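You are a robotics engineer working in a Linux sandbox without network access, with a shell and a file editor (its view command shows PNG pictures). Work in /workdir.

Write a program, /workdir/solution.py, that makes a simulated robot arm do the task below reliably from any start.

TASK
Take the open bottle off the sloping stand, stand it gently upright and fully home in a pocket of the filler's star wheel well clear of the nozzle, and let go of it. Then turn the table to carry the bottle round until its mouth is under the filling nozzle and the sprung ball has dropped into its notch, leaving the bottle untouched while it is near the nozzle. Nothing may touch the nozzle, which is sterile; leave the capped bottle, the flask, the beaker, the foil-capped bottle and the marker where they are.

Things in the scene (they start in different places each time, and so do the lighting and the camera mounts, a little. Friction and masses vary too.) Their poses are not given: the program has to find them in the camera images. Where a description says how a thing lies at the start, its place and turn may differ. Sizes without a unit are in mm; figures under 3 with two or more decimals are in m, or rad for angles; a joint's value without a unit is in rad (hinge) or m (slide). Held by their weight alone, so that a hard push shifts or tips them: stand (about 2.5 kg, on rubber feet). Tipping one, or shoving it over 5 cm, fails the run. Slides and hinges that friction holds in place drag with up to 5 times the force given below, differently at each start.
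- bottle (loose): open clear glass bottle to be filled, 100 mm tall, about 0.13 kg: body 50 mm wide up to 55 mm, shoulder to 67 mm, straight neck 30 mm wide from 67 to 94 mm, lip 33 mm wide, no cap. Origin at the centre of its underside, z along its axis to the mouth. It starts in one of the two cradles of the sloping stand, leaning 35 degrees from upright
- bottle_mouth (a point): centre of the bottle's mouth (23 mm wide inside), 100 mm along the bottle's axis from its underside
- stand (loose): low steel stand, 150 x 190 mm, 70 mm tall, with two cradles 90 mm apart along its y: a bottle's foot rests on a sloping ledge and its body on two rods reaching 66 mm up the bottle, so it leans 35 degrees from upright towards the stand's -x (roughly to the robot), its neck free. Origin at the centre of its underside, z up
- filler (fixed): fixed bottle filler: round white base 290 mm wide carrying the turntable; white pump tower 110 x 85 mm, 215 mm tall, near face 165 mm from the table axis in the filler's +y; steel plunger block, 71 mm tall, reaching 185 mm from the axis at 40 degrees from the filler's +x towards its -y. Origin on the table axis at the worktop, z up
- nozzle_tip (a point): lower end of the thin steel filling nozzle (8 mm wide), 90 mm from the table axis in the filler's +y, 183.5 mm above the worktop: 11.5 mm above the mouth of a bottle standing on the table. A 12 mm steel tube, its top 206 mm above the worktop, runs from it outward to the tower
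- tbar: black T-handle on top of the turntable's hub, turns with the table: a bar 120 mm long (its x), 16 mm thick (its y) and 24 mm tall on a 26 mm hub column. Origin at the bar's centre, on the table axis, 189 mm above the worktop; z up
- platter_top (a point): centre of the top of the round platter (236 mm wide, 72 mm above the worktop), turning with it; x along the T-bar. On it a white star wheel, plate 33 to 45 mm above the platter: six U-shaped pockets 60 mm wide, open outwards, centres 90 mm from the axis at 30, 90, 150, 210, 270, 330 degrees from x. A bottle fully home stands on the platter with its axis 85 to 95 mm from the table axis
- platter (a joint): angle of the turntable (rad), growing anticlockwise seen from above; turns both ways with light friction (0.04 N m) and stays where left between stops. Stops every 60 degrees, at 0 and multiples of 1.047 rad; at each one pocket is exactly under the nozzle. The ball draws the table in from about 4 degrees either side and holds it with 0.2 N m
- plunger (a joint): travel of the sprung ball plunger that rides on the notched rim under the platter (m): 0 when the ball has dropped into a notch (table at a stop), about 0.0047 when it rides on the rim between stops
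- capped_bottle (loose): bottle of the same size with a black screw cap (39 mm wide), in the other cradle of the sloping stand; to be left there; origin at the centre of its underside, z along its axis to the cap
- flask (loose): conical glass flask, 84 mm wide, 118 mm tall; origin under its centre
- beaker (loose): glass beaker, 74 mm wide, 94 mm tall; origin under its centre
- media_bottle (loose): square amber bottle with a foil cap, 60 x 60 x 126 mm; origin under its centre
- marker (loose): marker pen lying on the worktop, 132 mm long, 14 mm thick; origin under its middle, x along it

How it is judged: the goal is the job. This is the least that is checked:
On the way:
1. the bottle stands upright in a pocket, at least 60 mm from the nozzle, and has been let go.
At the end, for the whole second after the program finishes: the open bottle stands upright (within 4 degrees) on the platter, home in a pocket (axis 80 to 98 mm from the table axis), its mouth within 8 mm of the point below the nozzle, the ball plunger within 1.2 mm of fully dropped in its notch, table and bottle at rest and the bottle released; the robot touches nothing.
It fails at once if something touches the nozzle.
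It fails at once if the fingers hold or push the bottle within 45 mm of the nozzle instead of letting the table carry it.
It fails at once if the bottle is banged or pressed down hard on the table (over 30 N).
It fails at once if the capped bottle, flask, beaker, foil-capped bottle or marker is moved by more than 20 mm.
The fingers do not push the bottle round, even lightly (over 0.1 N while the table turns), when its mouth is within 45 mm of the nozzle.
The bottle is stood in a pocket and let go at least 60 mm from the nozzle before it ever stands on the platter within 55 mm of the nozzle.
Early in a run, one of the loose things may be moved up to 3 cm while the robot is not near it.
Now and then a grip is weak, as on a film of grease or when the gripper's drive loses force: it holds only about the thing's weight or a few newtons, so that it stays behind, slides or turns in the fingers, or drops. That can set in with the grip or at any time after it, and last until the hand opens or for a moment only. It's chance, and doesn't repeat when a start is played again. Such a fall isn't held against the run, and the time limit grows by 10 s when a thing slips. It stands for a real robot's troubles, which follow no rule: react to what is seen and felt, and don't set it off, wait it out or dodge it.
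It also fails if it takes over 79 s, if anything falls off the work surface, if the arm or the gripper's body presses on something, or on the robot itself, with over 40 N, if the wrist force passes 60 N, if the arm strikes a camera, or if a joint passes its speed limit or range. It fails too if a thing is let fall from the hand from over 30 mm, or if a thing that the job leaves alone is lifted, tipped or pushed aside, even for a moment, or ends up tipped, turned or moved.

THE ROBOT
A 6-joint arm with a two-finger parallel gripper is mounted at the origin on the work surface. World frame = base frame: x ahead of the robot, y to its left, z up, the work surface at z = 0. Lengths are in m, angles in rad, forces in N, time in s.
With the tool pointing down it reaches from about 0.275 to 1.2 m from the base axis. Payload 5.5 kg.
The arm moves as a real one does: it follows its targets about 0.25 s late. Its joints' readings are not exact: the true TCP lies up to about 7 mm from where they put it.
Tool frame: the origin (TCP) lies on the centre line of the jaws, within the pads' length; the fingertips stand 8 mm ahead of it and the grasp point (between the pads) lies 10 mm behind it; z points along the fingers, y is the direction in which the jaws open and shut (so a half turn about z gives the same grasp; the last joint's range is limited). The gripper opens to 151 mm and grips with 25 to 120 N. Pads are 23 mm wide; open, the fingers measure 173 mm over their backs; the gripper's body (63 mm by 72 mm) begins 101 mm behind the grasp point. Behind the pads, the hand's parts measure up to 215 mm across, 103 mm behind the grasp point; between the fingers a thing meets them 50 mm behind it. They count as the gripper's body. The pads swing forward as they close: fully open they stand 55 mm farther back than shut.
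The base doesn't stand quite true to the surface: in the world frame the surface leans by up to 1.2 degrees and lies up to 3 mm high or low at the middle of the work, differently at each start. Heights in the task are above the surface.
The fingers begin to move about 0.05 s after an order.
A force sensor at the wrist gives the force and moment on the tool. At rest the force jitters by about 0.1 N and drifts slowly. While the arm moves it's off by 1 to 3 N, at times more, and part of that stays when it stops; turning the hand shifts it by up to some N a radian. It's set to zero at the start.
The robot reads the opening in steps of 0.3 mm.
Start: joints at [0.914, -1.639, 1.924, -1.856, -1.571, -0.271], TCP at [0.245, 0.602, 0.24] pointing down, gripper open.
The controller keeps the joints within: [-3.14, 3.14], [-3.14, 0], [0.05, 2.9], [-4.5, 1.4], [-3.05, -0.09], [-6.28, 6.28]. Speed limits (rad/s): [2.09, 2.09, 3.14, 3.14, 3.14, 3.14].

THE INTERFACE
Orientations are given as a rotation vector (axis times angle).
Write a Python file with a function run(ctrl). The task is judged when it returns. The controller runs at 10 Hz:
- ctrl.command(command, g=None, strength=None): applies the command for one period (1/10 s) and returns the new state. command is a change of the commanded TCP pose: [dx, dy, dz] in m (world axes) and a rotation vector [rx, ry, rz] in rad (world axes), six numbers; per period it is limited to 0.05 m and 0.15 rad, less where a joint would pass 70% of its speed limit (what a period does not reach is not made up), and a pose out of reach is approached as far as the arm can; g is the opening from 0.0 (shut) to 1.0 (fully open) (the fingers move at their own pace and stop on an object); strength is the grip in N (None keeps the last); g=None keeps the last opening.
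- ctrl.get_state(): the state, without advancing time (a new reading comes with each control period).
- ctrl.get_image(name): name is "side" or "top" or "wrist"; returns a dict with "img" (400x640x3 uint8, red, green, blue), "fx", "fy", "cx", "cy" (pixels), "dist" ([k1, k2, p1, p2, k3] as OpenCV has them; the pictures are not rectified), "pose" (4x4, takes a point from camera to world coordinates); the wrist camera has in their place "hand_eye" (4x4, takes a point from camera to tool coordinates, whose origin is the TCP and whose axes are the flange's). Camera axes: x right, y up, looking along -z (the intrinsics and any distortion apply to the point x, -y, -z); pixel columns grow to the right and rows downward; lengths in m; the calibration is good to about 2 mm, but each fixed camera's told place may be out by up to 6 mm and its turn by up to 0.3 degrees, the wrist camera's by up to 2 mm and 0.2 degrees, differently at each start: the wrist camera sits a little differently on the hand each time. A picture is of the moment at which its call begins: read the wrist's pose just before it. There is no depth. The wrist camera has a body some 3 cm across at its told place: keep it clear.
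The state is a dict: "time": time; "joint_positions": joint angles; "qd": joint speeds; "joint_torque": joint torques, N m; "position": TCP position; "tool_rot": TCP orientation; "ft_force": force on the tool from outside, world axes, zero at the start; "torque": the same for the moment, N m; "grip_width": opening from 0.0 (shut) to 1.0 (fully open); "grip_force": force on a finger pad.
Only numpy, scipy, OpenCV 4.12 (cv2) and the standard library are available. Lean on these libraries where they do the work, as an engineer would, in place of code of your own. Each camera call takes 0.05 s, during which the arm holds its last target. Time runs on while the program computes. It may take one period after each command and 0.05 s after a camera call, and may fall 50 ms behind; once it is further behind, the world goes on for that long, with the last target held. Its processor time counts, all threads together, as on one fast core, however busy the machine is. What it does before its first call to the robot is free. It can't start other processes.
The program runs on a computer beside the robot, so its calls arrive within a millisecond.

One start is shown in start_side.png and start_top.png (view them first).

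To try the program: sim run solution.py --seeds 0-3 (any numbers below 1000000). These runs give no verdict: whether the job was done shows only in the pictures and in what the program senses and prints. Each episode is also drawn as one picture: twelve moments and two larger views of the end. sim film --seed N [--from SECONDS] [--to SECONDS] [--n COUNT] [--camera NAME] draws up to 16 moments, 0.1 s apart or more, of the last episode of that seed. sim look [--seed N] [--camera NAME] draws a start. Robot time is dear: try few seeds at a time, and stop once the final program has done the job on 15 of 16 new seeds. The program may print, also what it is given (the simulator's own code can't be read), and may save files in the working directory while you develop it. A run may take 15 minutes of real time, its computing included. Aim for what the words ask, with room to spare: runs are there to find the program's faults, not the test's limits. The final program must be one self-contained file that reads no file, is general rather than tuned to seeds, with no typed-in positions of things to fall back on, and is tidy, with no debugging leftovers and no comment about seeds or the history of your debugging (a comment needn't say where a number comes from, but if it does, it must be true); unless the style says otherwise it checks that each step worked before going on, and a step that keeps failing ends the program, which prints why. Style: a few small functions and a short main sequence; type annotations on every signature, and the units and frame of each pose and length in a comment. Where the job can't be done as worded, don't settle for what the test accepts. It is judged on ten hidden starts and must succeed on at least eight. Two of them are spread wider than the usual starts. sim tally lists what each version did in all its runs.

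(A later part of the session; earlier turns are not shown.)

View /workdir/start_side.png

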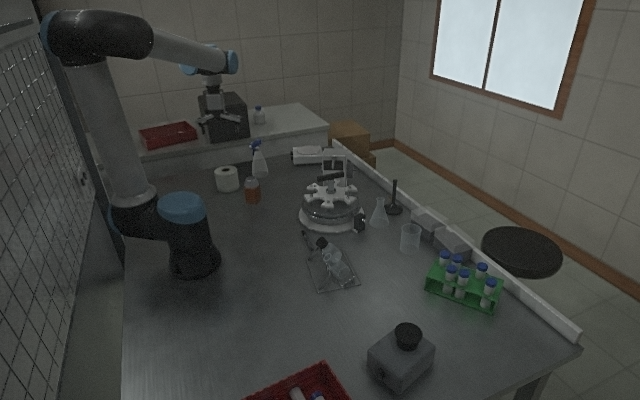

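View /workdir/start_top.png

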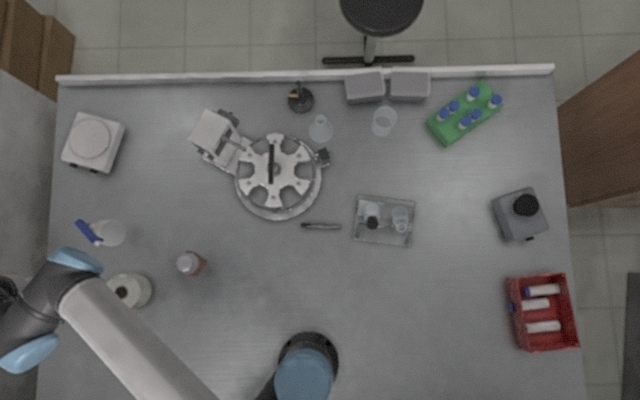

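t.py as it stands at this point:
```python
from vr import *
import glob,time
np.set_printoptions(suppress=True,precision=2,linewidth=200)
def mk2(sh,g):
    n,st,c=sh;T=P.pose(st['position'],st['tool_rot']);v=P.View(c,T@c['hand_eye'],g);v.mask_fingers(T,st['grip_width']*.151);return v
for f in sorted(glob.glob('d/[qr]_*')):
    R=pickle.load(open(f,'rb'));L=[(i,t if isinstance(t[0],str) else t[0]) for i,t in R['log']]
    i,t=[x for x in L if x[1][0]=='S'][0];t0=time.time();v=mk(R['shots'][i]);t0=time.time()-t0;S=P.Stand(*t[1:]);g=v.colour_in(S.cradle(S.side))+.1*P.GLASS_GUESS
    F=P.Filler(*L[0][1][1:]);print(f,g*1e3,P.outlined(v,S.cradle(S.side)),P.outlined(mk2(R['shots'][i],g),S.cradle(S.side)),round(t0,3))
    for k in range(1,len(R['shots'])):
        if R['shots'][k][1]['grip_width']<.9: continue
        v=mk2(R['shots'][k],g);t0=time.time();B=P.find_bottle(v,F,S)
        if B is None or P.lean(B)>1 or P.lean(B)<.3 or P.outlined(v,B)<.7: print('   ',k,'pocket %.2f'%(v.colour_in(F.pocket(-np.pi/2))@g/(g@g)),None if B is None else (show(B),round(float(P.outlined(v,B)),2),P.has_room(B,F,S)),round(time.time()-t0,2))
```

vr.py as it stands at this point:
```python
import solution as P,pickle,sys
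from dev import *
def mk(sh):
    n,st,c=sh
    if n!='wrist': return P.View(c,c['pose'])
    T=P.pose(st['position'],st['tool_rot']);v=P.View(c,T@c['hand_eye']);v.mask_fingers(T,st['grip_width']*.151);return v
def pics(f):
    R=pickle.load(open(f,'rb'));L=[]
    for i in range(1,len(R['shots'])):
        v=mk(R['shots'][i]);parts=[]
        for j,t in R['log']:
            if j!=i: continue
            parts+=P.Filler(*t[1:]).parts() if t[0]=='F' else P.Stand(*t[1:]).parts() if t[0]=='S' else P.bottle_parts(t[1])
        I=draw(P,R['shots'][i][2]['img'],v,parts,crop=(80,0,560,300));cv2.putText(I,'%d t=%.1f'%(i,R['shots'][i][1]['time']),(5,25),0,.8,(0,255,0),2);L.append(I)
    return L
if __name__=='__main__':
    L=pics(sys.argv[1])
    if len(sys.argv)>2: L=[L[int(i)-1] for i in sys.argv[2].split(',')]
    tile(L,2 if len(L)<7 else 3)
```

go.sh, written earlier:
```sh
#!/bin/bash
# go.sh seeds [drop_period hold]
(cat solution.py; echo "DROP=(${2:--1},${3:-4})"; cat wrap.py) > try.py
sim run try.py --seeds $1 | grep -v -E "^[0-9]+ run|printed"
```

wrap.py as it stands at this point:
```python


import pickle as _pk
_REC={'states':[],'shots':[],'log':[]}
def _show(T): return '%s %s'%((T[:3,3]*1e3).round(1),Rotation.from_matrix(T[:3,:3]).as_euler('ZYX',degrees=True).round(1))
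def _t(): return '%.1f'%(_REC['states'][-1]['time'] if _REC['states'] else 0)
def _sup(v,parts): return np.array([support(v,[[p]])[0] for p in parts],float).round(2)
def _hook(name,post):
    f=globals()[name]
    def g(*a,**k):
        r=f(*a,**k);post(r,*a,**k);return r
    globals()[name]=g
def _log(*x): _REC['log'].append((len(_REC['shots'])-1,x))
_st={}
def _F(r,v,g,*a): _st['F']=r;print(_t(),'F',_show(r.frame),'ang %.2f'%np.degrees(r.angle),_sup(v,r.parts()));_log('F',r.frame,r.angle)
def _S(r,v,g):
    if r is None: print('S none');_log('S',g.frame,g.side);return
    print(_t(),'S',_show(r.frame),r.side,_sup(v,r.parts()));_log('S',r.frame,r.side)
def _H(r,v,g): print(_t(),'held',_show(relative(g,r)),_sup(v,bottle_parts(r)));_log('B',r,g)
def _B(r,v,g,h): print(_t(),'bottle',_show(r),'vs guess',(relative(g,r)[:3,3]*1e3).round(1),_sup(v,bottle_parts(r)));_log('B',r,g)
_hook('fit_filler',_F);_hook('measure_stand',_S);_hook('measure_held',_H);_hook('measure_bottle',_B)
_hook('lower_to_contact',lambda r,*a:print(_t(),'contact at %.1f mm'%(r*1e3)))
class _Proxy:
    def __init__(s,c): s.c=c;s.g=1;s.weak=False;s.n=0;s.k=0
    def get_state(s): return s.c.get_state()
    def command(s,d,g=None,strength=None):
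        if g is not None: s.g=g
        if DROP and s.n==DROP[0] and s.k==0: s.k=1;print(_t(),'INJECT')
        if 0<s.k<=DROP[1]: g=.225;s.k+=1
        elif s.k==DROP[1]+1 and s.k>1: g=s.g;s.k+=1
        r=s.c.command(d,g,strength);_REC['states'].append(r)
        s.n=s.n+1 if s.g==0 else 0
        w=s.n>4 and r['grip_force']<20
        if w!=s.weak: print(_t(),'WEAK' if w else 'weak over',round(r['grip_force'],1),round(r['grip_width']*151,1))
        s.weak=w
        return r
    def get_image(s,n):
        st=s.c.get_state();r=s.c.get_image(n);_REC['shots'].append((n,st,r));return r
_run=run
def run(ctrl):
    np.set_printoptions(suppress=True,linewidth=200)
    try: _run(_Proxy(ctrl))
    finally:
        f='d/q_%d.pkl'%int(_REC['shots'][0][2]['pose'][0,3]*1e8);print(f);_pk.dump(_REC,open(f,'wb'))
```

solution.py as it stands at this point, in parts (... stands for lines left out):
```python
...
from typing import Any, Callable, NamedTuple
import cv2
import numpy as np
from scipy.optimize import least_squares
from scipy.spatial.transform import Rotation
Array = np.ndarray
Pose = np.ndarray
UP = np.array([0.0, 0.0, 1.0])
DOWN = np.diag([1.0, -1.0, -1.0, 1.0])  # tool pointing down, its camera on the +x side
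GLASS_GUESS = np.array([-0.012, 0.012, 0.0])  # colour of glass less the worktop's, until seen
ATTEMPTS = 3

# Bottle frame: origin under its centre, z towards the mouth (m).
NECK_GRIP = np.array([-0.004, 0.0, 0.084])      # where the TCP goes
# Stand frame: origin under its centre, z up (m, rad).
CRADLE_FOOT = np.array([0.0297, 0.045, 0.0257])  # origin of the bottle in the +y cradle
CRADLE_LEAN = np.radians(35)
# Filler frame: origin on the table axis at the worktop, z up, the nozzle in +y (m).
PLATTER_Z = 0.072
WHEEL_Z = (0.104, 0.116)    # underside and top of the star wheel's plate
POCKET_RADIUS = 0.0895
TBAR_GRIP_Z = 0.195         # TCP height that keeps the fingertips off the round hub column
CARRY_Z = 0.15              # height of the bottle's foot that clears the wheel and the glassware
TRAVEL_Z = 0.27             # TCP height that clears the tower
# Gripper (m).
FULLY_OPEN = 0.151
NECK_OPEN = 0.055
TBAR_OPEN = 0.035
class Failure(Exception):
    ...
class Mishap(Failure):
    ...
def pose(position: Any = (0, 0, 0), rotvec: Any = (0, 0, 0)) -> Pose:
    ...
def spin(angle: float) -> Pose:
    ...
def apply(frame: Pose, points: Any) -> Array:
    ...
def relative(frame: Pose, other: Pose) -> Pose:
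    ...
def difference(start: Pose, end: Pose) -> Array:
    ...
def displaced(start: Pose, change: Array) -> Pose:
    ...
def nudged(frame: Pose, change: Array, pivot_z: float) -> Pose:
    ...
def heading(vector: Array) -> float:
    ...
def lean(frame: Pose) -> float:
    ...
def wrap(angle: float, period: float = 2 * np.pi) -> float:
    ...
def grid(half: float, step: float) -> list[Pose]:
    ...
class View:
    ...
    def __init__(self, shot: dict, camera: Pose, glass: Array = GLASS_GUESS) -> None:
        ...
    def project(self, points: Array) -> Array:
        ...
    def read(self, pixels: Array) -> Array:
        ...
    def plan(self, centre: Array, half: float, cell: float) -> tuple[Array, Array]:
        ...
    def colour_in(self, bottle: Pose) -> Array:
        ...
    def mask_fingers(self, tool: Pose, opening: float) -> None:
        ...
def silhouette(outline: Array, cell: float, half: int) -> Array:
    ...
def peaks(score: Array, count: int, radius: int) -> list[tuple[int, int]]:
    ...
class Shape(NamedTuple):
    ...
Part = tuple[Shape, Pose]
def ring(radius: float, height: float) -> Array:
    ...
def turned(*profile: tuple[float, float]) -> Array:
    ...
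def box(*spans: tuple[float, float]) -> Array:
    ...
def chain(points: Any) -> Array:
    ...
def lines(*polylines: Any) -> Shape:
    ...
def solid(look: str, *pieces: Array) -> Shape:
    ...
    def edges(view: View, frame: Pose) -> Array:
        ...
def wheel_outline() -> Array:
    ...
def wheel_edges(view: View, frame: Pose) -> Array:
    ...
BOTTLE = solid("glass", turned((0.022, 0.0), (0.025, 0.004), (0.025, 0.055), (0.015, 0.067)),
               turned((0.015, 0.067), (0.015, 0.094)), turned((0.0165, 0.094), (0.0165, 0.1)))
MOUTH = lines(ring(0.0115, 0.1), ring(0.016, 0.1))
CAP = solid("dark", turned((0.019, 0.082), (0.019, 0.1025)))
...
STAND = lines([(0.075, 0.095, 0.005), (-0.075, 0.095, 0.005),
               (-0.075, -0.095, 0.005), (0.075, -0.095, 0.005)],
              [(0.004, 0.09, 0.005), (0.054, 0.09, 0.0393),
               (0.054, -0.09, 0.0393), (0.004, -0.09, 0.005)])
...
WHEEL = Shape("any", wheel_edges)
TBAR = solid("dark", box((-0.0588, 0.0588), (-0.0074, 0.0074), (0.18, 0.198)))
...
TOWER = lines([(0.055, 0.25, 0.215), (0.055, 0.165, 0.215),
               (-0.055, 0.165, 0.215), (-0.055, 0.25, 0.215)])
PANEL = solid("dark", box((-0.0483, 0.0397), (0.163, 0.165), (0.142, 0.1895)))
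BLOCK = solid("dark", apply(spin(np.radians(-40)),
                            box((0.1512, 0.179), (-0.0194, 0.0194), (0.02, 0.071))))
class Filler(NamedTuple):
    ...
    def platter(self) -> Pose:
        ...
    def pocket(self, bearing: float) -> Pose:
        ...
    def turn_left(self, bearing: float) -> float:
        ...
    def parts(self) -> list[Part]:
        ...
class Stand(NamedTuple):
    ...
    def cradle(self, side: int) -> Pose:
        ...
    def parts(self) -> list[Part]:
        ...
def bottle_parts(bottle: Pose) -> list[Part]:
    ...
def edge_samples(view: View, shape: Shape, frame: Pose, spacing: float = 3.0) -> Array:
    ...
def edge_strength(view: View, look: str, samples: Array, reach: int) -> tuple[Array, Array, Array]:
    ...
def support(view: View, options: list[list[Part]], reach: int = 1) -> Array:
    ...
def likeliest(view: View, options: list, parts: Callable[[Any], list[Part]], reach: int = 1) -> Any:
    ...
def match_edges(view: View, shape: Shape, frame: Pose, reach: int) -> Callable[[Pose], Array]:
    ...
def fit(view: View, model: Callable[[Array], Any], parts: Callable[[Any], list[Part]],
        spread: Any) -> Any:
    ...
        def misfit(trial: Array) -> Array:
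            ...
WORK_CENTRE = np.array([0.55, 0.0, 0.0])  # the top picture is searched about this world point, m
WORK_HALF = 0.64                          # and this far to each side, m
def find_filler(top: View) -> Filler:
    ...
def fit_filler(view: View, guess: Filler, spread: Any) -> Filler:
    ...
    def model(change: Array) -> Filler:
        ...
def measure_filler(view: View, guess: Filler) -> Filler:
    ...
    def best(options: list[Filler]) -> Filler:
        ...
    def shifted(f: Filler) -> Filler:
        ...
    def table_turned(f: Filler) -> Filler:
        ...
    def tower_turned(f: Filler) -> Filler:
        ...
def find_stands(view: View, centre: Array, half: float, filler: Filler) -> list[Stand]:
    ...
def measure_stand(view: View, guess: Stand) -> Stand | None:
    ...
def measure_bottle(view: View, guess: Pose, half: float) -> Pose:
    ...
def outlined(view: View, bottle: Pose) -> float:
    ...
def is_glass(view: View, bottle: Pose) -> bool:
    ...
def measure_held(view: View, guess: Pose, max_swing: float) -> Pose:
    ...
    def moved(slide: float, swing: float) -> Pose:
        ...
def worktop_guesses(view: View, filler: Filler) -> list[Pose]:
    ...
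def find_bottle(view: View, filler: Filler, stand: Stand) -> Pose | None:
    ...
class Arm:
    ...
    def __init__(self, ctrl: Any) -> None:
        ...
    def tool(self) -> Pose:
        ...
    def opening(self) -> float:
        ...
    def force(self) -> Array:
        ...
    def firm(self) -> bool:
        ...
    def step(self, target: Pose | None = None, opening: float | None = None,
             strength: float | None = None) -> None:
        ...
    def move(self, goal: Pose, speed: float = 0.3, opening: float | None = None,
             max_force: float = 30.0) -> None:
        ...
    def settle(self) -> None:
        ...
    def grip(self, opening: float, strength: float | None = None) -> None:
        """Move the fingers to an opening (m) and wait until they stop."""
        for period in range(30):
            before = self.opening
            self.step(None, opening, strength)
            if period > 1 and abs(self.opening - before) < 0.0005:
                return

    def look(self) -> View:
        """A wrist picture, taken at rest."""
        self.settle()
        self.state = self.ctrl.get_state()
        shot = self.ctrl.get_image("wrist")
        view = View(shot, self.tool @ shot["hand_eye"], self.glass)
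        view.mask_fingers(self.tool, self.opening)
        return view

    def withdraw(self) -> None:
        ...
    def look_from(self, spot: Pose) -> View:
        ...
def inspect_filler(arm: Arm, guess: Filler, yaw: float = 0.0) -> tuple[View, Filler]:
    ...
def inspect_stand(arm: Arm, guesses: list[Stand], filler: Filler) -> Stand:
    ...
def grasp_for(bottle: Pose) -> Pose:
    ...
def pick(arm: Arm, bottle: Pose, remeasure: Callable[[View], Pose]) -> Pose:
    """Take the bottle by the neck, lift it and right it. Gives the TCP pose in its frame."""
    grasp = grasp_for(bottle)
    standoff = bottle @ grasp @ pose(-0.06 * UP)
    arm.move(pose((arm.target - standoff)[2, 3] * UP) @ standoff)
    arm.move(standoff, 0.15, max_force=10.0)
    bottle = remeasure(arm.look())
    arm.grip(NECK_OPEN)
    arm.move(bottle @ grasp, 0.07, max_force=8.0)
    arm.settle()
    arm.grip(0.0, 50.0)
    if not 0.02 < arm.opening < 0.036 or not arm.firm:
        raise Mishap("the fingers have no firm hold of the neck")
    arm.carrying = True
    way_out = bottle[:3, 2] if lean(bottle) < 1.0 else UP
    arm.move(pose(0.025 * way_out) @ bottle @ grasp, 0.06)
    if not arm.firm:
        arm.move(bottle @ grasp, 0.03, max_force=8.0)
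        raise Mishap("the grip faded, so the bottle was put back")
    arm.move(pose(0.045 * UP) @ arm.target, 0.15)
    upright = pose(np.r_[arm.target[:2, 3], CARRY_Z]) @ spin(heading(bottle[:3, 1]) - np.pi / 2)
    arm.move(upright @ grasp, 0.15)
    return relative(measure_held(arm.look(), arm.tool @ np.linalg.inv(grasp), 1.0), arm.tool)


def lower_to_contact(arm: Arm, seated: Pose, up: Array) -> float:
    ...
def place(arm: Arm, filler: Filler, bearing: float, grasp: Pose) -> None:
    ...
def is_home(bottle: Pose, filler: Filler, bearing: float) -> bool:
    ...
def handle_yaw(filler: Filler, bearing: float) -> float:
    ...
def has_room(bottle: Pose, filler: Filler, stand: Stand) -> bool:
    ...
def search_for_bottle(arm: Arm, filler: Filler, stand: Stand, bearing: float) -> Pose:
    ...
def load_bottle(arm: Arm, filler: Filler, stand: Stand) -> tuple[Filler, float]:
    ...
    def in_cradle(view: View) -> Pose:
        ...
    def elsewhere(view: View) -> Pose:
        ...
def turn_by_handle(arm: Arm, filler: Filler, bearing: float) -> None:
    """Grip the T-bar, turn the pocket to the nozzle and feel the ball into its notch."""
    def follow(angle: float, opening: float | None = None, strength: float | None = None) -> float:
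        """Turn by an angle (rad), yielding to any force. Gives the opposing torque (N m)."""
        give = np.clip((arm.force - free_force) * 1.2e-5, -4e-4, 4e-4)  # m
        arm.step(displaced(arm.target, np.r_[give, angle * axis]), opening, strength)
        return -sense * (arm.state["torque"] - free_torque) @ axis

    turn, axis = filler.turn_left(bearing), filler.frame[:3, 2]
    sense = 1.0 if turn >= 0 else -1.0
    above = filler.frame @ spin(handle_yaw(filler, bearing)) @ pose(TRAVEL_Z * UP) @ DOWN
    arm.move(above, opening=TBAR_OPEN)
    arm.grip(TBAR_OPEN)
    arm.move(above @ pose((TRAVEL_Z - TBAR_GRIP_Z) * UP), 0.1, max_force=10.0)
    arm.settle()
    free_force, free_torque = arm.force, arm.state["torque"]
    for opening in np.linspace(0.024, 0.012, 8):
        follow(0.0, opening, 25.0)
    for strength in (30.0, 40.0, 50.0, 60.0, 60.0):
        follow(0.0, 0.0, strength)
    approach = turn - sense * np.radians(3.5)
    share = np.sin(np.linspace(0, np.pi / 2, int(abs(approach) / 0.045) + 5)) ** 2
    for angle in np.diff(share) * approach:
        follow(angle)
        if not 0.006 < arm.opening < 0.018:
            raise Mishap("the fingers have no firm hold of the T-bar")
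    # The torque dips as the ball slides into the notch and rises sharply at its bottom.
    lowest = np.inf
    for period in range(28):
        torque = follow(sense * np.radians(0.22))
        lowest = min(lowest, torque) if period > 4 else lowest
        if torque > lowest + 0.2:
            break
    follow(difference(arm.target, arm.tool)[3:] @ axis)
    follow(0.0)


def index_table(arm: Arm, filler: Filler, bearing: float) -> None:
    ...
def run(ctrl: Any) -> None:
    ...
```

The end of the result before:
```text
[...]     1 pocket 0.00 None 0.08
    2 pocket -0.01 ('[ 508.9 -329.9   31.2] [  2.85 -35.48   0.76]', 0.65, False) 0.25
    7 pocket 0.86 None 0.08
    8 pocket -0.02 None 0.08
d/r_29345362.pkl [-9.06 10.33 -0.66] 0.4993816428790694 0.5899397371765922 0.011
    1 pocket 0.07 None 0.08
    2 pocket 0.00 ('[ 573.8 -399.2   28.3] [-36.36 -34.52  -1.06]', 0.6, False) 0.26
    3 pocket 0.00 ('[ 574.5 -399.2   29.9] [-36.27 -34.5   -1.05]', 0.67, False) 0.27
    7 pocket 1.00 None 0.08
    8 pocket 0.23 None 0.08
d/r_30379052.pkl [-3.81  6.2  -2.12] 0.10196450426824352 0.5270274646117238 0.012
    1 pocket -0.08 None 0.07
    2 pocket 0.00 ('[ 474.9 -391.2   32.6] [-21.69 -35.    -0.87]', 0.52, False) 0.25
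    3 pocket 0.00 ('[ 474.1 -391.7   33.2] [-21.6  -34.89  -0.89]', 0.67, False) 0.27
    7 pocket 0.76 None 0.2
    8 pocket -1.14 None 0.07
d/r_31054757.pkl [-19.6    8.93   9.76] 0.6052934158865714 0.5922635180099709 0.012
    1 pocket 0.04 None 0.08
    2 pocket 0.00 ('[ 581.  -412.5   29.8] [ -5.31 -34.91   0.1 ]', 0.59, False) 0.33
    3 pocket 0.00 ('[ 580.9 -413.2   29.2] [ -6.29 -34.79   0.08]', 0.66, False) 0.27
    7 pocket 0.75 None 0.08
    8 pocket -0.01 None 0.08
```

```bash
cd /workdir; sed -i 's/\[0.07, 0.2\]/[0.07, 0.14]/' solution.py; python3 t.py | grep -v "None" | cut -c1-110 | grep -v "^d/"; (./go.sh 8 40; ./go.sh 10 22; ./go.sh 12 66) | cut -c1-170
```

```text
    5 pocket -0.03 ('[ 624.5 -134.6   28.7] [   1.19  -89.83 -179.28]', 0.8, True) 0.11
    5 pocket -0.03 ('[436.5 -91.2  30.5] [-118.09  -89.96  171.91]', 0.8, True) 0.14
    6 pocket 0.00 ('[439.8 -90.2  31.4] [-150.81  -89.96 -154.87]', 0.9, True) 0.22
    7 pocket 0.03 ('[418.3 -93.3  30.3] [  4.58 -90.    63.58]', 0.8, True) 0.19
    8 pocket 0.00 ('[417.9 -96.5  29.5] [ 61.36 -89.89   6.55]', 0.9, True) 0.2
    2 pocket 0.00 ('[ 475.  -391.2   32.7] [-21.72 -35.03  -0.87]', 0.63, False) 0.29
seed 8: stopped at 12.37 s: the program stopped with an error, or used up its computing time (12.37 s, 0.33 s of it while the program computed)
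  peaks (forces smoothed over 0.04 s; joint_speed as a share of its limit): {'wrist_N': 20.43, 'joint_speed': 0.4}
    Traceback (most recent call last):
      File "/workdir/try.py", line 934, in run
        try: _run(_Proxy(ctrl))
             ~~~~^^^^^^^^^^^^^^
      File "/workdir/try.py", line 887, in run
        filler, bearing = load_bottle(arm, filler, stand)
                          ~~~~~~~~~~~^^^^^^^^^^^^^^^^^^^^
      File "/workdir/try.py", line 804, in load_bottle
        place(arm, filler, bearing, pick(arm, bottle, remeasure))
                                    ~~~~^^^^^^^^^^^^^^^^^^^^^^^^
      File "/workdir/try.py", line 709, in pick
        return relative(measure_held(arm.look(), arm.tool @ np.linalg.inv(grasp), 1.0), arm.tool)
                        ~~~~~~~~~~~~^^^^^^^^^^^^^^^^^^^^^^^^^^^^^^^^^^^^^^^^^^^^^^^^^^
      File "/workdir/try.py", line 903, in g
        r=f(*a,**k);post(r,*a,**k);return r
                    ~~~~^^^^^^^^^^
    TypeError: _H() takes 3 positional arguments but 4 were given
    3.2 F [588.9 168.    4.6] [-4.9 -0.1 -0.2] ang 43.91 [0.82 0.99 0.8  0.71]
    5.5 S [ 485.1 -272.8    5.3] [-19.9  -0.6  -0.5] -1 [0.78 1.   0.64]
    7.4 S [ 484.8 -272.7    5. ] [-19.8  -0.5  -0.4] -1 [0.62 0.99 0.89]
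    d/q_27977693.pkl
seed 8 drawn, picture: /workdir/pics/film_58_8.png
seed 10: stopped at 12.52 s: the program stopped with an error, or used up its computing time (12.52 s, 0.37 s of it while the program computed)
  peaks (forces smoothed over 0.04 s; joint_speed as a share of its limit): {'wrist_N': 10.06, 'joint_speed': 0.48}
    Traceback (most recent call last):
      File "/workdir/try.py", line 934, in run
        try: _run(_Proxy(ctrl))
             ~~~~^^^^^^^^^^^^^^
      File "/workdir/try.py", line 887, in run
        filler, bearing = load_bottle(arm, filler, stand)
                          ~~~~~~~~~~~^^^^^^^^^^^^^^^^^^^^
      File "/workdir/try.py", line 804, in load_bottle
        place(arm, filler, bearing, pick(arm, bottle, remeasure))
                                    ~~~~^^^^^^^^^^^^^^^^^^^^^^^^
      File "/workdir/try.py", line 709, in pick
        return relative(measure_held(arm.look(), arm.tool @ np.linalg.inv(grasp), 1.0), arm.tool)
                        ~~~~~~~~~~~~^^^^^^^^^^^^^^^^^^^^^^^^^^^^^^^^^^^^^^^^^^^^^^^^^^
      File "/workdir/try.py", line 903, in g
        r=f(*a,**k);post(r,*a,**k);return r
                    ~~~~^^^^^^^^^^
    TypeError: _H() takes 3 positional arguments but 4 were given
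    3.4 F [545.7 213.3   7.1] [-35.9   0.4   0.3] ang 30.65 [0.91 1.   0.82 0.42]
    5.7 S [ 649.7 -193.7    3.8] [11.9 -0.2  0.1] 1 [0.72 1.   0.88]
    7.5 S [ 649.5 -193.4    2. ] [11.9 -0.   0.3] 1 [0.63 1.   0.9 ]
    12.0 INJECT
    12.1 WEAK 0.0 33.0
    d/q_28569343.pkl
seed 10 drawn, picture: /workdir/pics/film_59_10.png
seed 12: stopped at 12.39 s: the program stopped with an error, or used up its computing time (12.39 s, 0.34 s of it while the program computed)
  peaks (forces smoothed over 0.04 s; joint_speed as a share of its limit): {'wrist_N': 21.15, 'joint_speed': 0.42}
    Traceback (most recent call last):
      File "/workdir/try.py", line 934, in run
        try: _run(_Proxy(ctrl))
             ~~~~^^^^^^^^^^^^^^
      File "/workdir/try.py", line 887, in run
        filler, bearing = load_bottle(arm, filler, stand)
                          ~~~~~~~~~~~^^^^^^^^^^^^^^^^^^^^
      File "/workdir/try.py", line 804, in load_bottle
        place(arm, filler, bearing, pick(arm, bottle, remeasure))
                                    ~~~~^^^^^^^^^^^^^^^^^^^^^^^^
      File "/workdir/try.py", line 709, in pick
        return relative(measure_held(arm.look(), arm.tool @ np.linalg.inv(grasp), 1.0), arm.tool)
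                        ~~~~~~~~~~~~^^^^^^^^^^^^^^^^^^^^^^^^^^^^^^^^^^^^^^^^^^^^^^^^^^
      File "/workdir/try.py", line 903, in g
        r=f(*a,**k);post(r,*a,**k);return r
                    ~~~~^^^^^^^^^^
    TypeError: _H() takes 3 positional arguments but 4 were given
    3.3 F [604.  202.7   7.4] [-34.4  -1.4   0.1] ang 24.45 [0.93 0.98 0.78 0.61]
    5.6 S [ 626.  -215.9   11.1] [ 4.2 -1.4 -0.8] 1 [0.8  1.   0.81]
    7.3 S [ 625.6 -216.    10.7] [ 4.2 -1.6 -1. ] 1 [0.7  1.   0.81]
    d/q_25785697.pkl
seed 12 drawn, picture: /workdir/pics/film_60_12.png
```

```bash
cd /workdir; sed -i 's/def _H(r,v,g):/def _H(r,v,g,*a):/' wrap.py; python3 - <<'E'
s=open('solution.py').read()
def cut(a,b,new):
    global s
    i=s.index(a);j=s.index(b,i);s=s[:i]+new+s[j:]
def rep(a,b):
    global s
    assert a in s,a
    s=s.replace(a,b)
rep('''    def look(self)''','''    def yielding(self, free: Array, turn: Any = (0, 0, 0)) -> Pose:
        """The next target: turned (rad), and giving way to any force beyond `free` (N)."""
        give = np.clip((self.force - free) * 1.2e-5, -4e-4, 4e-4)  # m
        return displaced(self.target, np.r_[give, turn])

    def clamp(self, width: float, strength: float) -> None:
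        """Close gently on a thing of this width (m), then squeeze (N), giving way to it."""
        free = self.force
        self.grip(width + 0.009)
        for opening in np.linspace(width + 0.007, width - 0.003, 6):
            self.step(self.yielding(free), opening, 25.0)
        for squeeze in np.minimum(np.linspace(25.0, 1.2 * strength, 5), strength):
            self.step(self.yielding(free), 0.0, squeeze)
        if not self.firm or abs(self.opening + 0.003 - width) > 0.005:  # the pads give 0.003 m
            raise Mishap("the fingers have no firm hold")

    def look(self)''')
cut("    arm.grip(0.0, 50.0)","    arm.carrying = True","    arm.clamp(NECK_WIDTH, 50.0)\n    grasp = relative(bottle, arm.target)\n")
rep("# Stand frame:","NECK_WIDTH = 0.030\n# Stand frame:")
rep("TBAR_GRIP_Z =","TBAR_WIDTH = 0.016\nTBAR_GRIP_Z =")
cut("    def follow(angle","        return -sense",'''    def follow(angle: float) -> float:
        """Turn by an angle (rad), giving way to any force. Gives the opposing torque (N m)."""
        arm.step(arm.yielding(free_force, angle * axis))
''')
cut("    for opening in np.linspace(0.024","    approach =","    arm.clamp(TBAR_WIDTH, 60.0)\n")
rep('''        if not 0.006 < arm.opening < 0.018:
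            raise Mishap("the fingers have no firm hold of the T-bar")''','''        if arm.opening > TBAR_WIDTH + 0.002:
            raise Mishap("the T-bar has twisted in the fingers")''')
open('solution.py','w').write(s)
E
(./go.sh 8 42; ./go.sh 10 24; ./go.sh 12 68) | cut -c1-170
```

```text
seed 8: stopped at 25.89 s: the arm or the gripper's body pressed on something with over 40 N (gripper body on flask_c2) (25.89 s, 0.62 s of it while the program computed
  peaks (forces smoothed over 0.04 s; joint_speed as a share of its limit): {'wrist_N': 23.08, 'joint_speed': 0.45}
    3.3 F [588.9 168.    4.6] [-4.9 -0.1 -0.2] ang 43.89 [0.82 0.99 0.81 0.68]
    5.6 S [ 485.  -273.     5.3] [-19.9  -0.7  -0.6] -1 [0.77 1.   0.63]
    7.4 S [ 484.8 -272.6    5.3] [-19.8  -0.5  -0.3] -1 [0.64 0.98 0.84]
    13.4 held [-1.6  1.1 -0.9] [0.  0.8 0.4] [0.47 0.43]
    15.0 INJECT
    15.1 WEAK 0.0 33.0
    Mishap: the bottle slipped out of the fingers.
    15.7 weak over 0.0 10.1
    18.4 bottle [ 654.2 -211.9   29. ] [ 51.6 -90.  152.7] vs guess [-1.1 -7.   1.8] [0.77 0.24]
    18.4 bottle [691.4  19.9  30. ] [  58.2  -90.  -178.9] vs guess [-0.  10.3 -4.2] [0.01 0.14]
    24.1 bottle [ 657.3 -209.7   27.6] [  12.6  -89.9 -167.7] vs guess [-1.4 -0.7  3.8] [0.55 0.71]
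    d/q_27977693.pkl
seed 8 drawn, picture: /workdir/pics/film_61_8.png
seed 10: ran (64.54 s, 0.99 s of it while the program computed)
  peaks (forces smoothed over 0.04 s; joint_speed as a share of its limit): {'wrist_N': 16.16, 'joint_speed': 0.68}
    3.4 F [545.7 213.3   7.1] [-35.9   0.3   0.3] ang 30.64 [0.91 1.   0.83 0.43]
    5.7 S [ 649.6 -193.7    3.1] [11.8 -0.1  0.1] 1 [0.72 1.   0.85]
    7.6 S [ 649.7 -193.4    2.3] [11.8 -0.1  0.2] 1 [0.63 1.   0.89]
    13.1 INJECT
    13.2 WEAK 0.0 33.0
    13.5 held [ 0. -0. -0.] [-0.  0.  0.] [-0.08  0.05]
    Mishap: the bottle slipped out of the fingers.
    14.0 weak over 0.0 10.1
    16.3 bottle [ 485.9 -102.8   29.1] [-130.1  -90.   178.4] vs guess [-0.1 -1.9 -3.2] [0.84 0.38]
    21.0 bottle [ 484.9 -106.3   29. ] [ 26.  -89.9  21.6] vs guess [-0.  -1.6  3.3] [0.92 0.7 ]
    29.3 held [2.7 1.3 1.3] [ 0. -1. -0.] [0.63 0.75]
    33.4 F [546.8 212.1   6.7] [-35.9   0.5   0.2] ang 30.43 [0.8  0.48 0.08 0.  ]
    33.4 held [-0.2 -0.6  0.1] [0. 0. 0.] [0.26 0.48]
    42.3 contact at 2.0 mm
    47.3 F [545.3 211.1   8. ] [-35.5   1.   -0.1] ang 30.19 [0.97 0.99 0.57 0.59]
    47.3 bottle [538.2 126.1  79.3] [-93.6   0.5  -0.8] vs guess [-4.7 -0.4 -0.1] [0.54 0.48]
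    63.0 F [545.8 213.4   6.9] [-36.    0.2   0.3] ang 180.20 [0.79 0.98 0.74 0.39]
    63.0 bottle [596.  281.5  79.4] [54.  -0.4  0.1] vs guess [-4.4 -0.6  0.1] [0.47 0.57]
    Done: the bottle stands under the nozzle.
    d/q_28569343.pkl
seed 10 drawn, picture: /workdir/pics/film_62_10.png
seed 12: ran (42.34 s, 0.69 s of it while the program computed)
  peaks (forces smoothed over 0.04 s; joint_speed as a share of its limit): {'wrist_N': 14.68, 'joint_speed': 0.43}
    3.4 F [604.  202.7   7.4] [-34.4  -1.4   0.1] ang 24.44 [0.93 0.98 0.78 0.62]
    5.6 S [ 625.9 -215.9   10.9] [ 4.3 -1.4 -0.9] 1 [0.8  1.   0.85]
    7.4 S [ 625.5 -216.1   10.4] [ 4.3 -1.5 -1.1] 1 [0.72 0.99 0.81]
    13.5 held [-0.5  0.1 -1.1] [0.  0.3 0.2] [0.52 0.35]
    16.3 F [602.6 200.2   7.8] [-34.6  -1.4   0.2] ang 24.68 [0.56 0.13 0.   0.4 ]
    16.3 held [0.4 0.8 0.4] [ 0.  -0.4 -0. ] [0.39 0.29]
    17.6 INJECT
    17.6 WEAK 0.0 33.0
    Mishap: the bottle slipped out of the fingers.
    18.2 weak over 0.0 10.1
    26.7 F [601.8 203.7   7.8] [-34.2  -1.1  -0.1] ang 24.30 [0.89 1.   0.75 0.78]
    26.7 bottle [582.9 111.7  80.5] [-95.7  -0.4   1.5] vs guess [ 5.  -1.7 -0.2] [0.75 0.47]
    40.9 F [604.2 202.3   7.5] [-34.4  -1.6   0.1] ang 179.94 [0.96 0.99 0.78 0.55]
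    40.9 bottle [658.2 278.8  81. ] [55.6  0.1 -1.4] vs guess [ 4.3 -3.3  1.3] [0.7  0.42]
    Done: the bottle stands under the nozzle.
    d/q_25785697.pkl
seed 12 drawn, picture: /workdir/pics/film_63_12.png
```

```bash
cd /workdir; python3 vr.py d/q_27977693.pkl 5,6; cp m.png m3.png;  python3 vr.py d/q_28569343.pkl 6,7,8,9; python3 -c "
import cv2,numpy as np
cv2.imwrite('m.png',np.vstack([cv2.imread('m3.png'),cv2.imread('m.png')]))"
```

View /workdir/m.png

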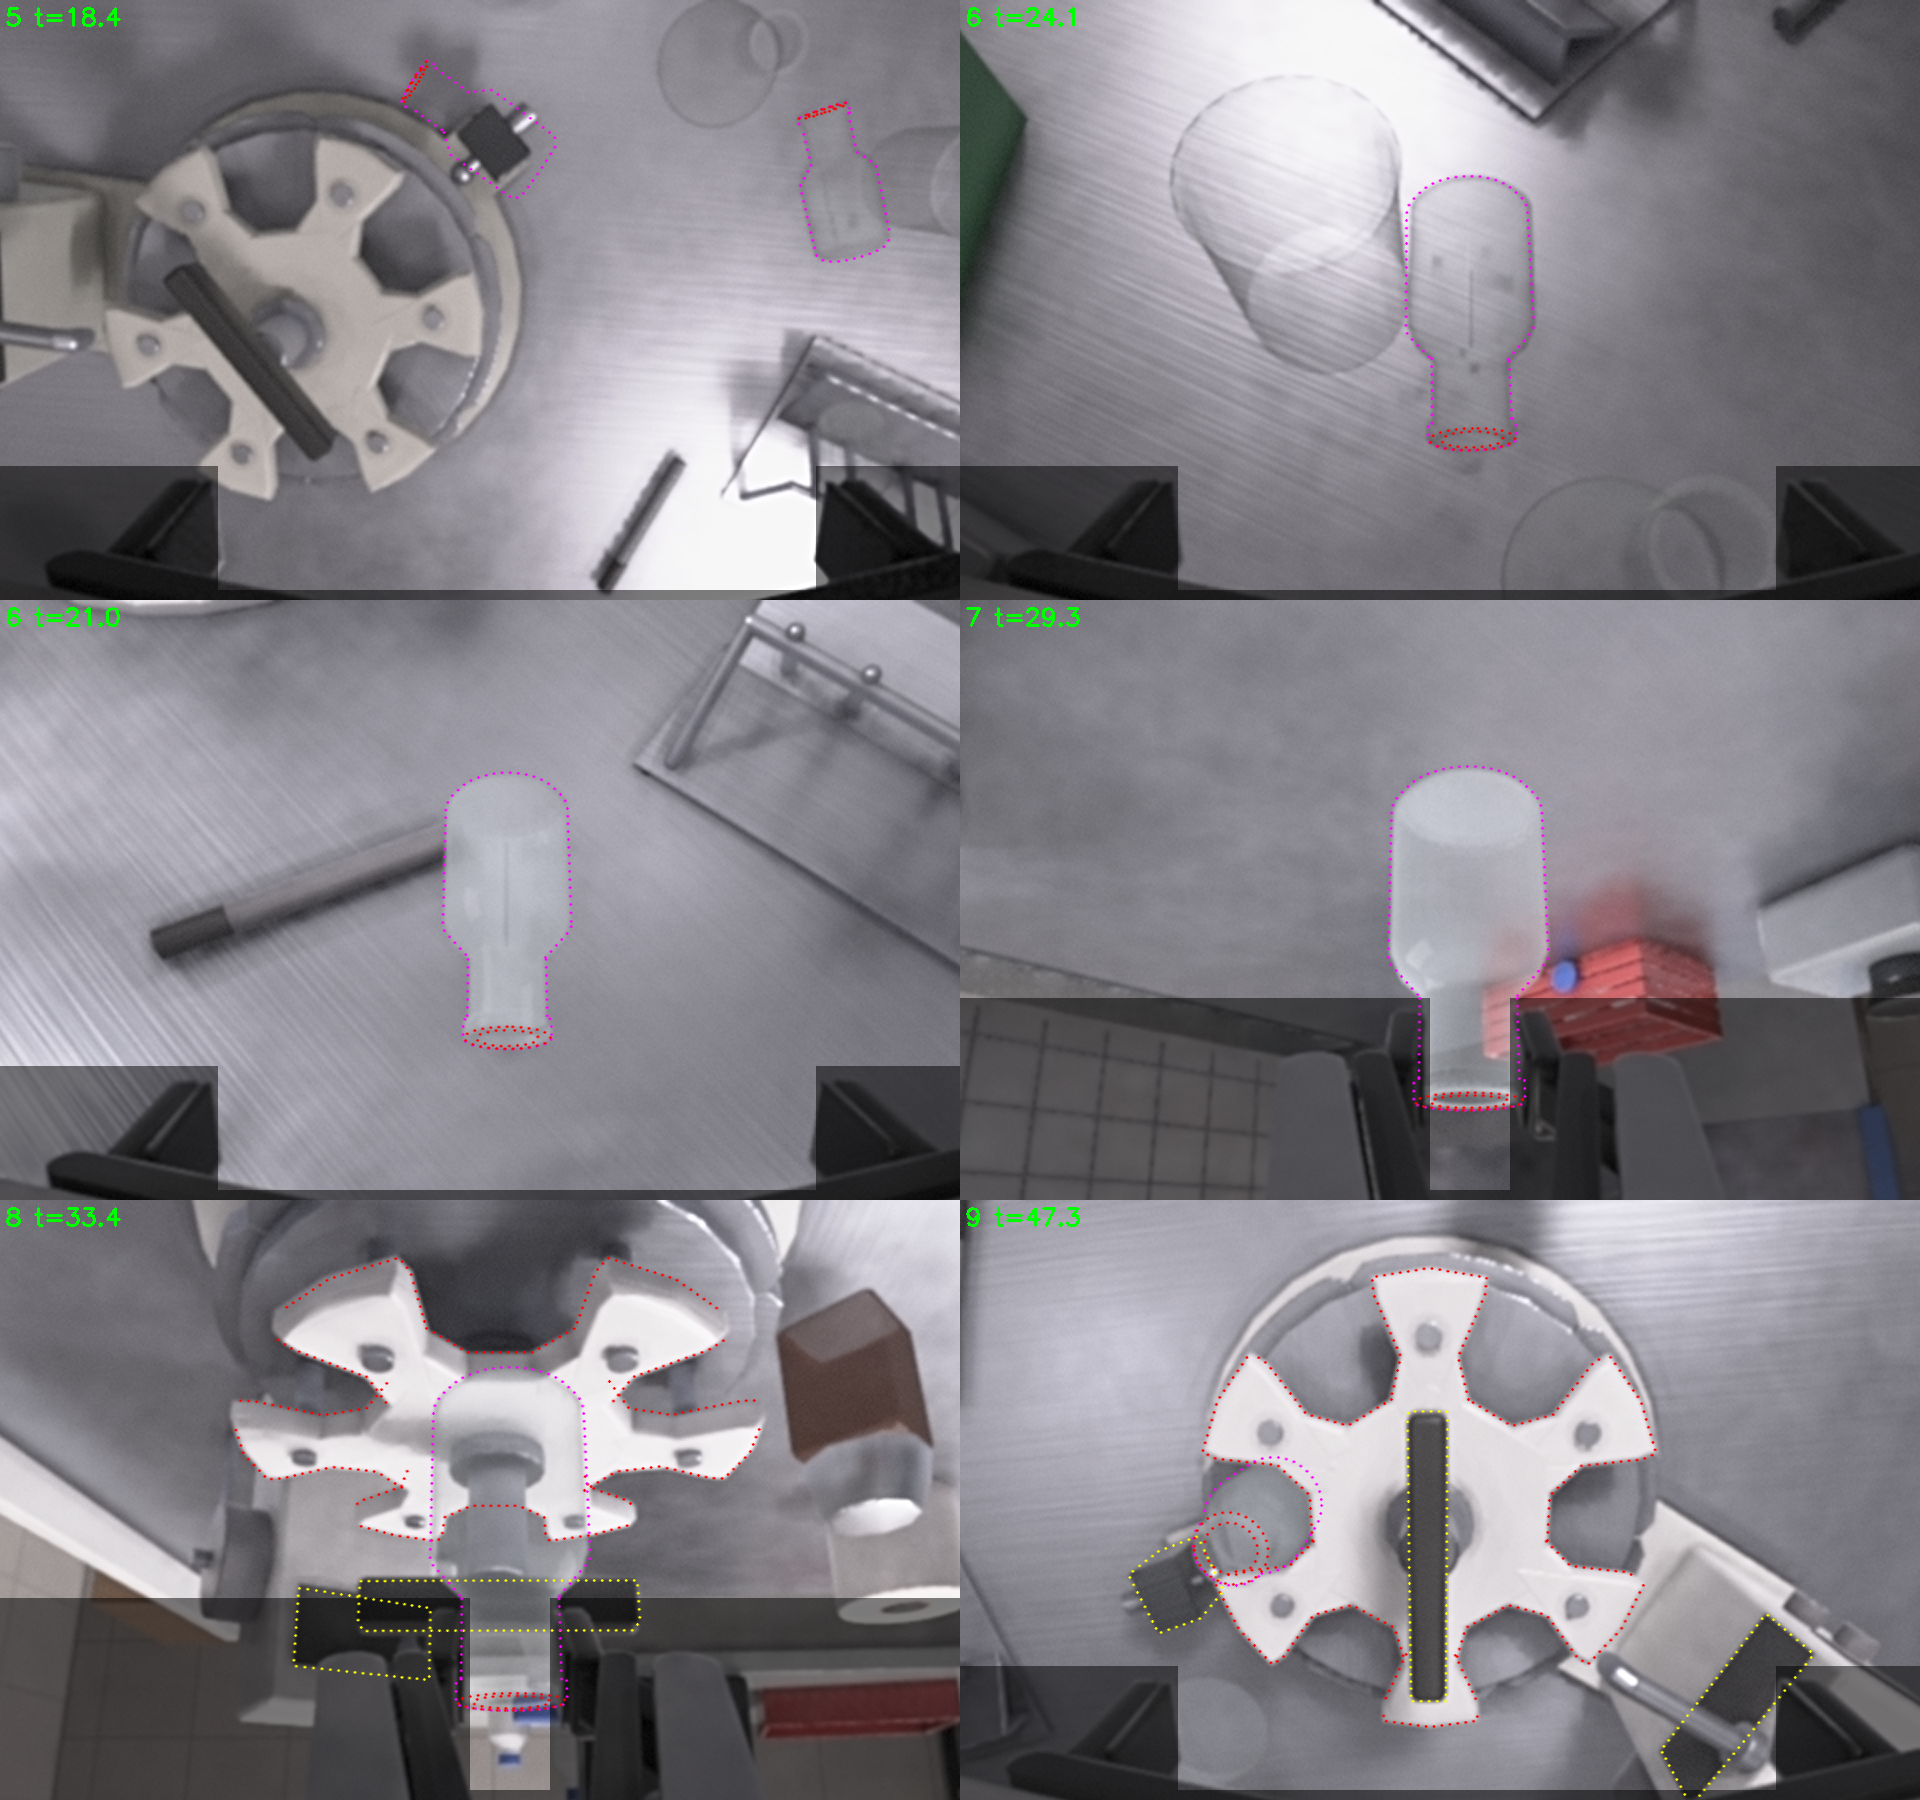

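```bash
cd /workdir; cat > t.py <<'E'
from vr import *
import glob,time
np.set_printoptions(suppress=True,precision=2,linewidth=200)
def mk2(sh,g):
    n,st,c=sh;T=P.pose(st['position'],st['tool_rot']);v=P.View(c,T@c['hand_eye'],g);v.mask_fingers(T,st['grip_width']*.151);return v
O=[]
for f in sorted(glob.glob('d/[qr]_*')):
    R=pickle.load(open(f,'rb'));L=[(i,t if isinstance(t[0],str) else t[0]) for i,t in R['log']]
    i,t=[x for x in L if x[1][0]=='S'][0];v=mk(R['shots'][i]);S=P.Stand(*t[1:]);g=v.colour_in(S.cradle(S.side))+.1*P.GLASS_GUESS
    Fs=[x for x in L if x[1][0]=='F']
    if len(Fs)<4: continue
    o=[]
    for i,t in Fs[-2:]:
        v=mk2(R['shots'][i],g);F=P.measure_filler(v,P.Filler(*t[1:]));G=F.pocket(-np.pi/2);B=P.measure_bottle(v,G,.016)
        o+=[(P.relative(G,B)[:2,3]*1e3),np.array([P.support(v,[[p]])[0] for p in P.bottle_parts(B)])]
        u=v.project(P.apply(G,.07*P.UP)).astype(int);im=R['shots'][i][2]['img'];im=cv2.convertScaleAbs(im,alpha=2.2,beta=-120)
        I=draw(P,im,v,[],4);
        for sh,T in P.bottle_parts(B):
            for q in v.project(P.apply(T,P.edge_samples(v,sh,T,7)[:,0])): cv2.circle(I,tuple(int(a) for a in (q+.5)*4),1,(0,0,255),-1)
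        O.append(I[u[1]*4-180:u[1]*4+180,u[0]*4-160:u[0]*4+160])
    print(f,*o)
tile(O,6)
E
python3 t.py
```

View /workdir/m.png

```text
d/q_24123280.pkl [-0.7  -0.03] [0.72 0.71] [-0.21  0.48] [0.69 0.51]
d/q_25785697.pkl [ 5.   -1.68] [0.75 0.46] [ 4.26 -3.31] [0.7  0.42]
d/q_26149685.pkl [1.39 1.35] [0.88 0.69] [0.39 0.85] [0.75 0.42]
d/q_26613211.pkl [0.2 1.2] [0.91 0.74] [-0.29  1.02] [0.71 0.57]
d/q_27334783.pkl [-0.99 -0.07] [0.85 0.62] [0.46 0.5 ] [0.4 0.5]
d/q_28566462.pkl [0.57 0.9 ] [0.98 0.54] [-0.02  0.36] [0.88 0.55]
d/q_28569343.pkl [-4.57 -0.18] [0.55 0.48] [-4.45 -0.62] [0.47 0.57]
d/q_30205209.pkl [0.9 1.3] [0.87 0.62] [0.16 0.36] [0.84 0.53]
d/r_27006841.pkl [-3.84 -1.01] [0.62 0.52] [-3.8   0.48] [0.87 0.77]
d/r_29345362.pkl [2.01 1.01] [0.86 0.45] [0.26 0.93] [0.79 0.36]
d/r_30379052.pkl [1.07 0.65] [0.94 0.6 ] [ 0.05 -0.63] [0.61 0.43]
d/r_31054757.pkl [-2.01  0.35] [0.9  0.52] [-1.79 -0.92] [0.66 0.33]
```

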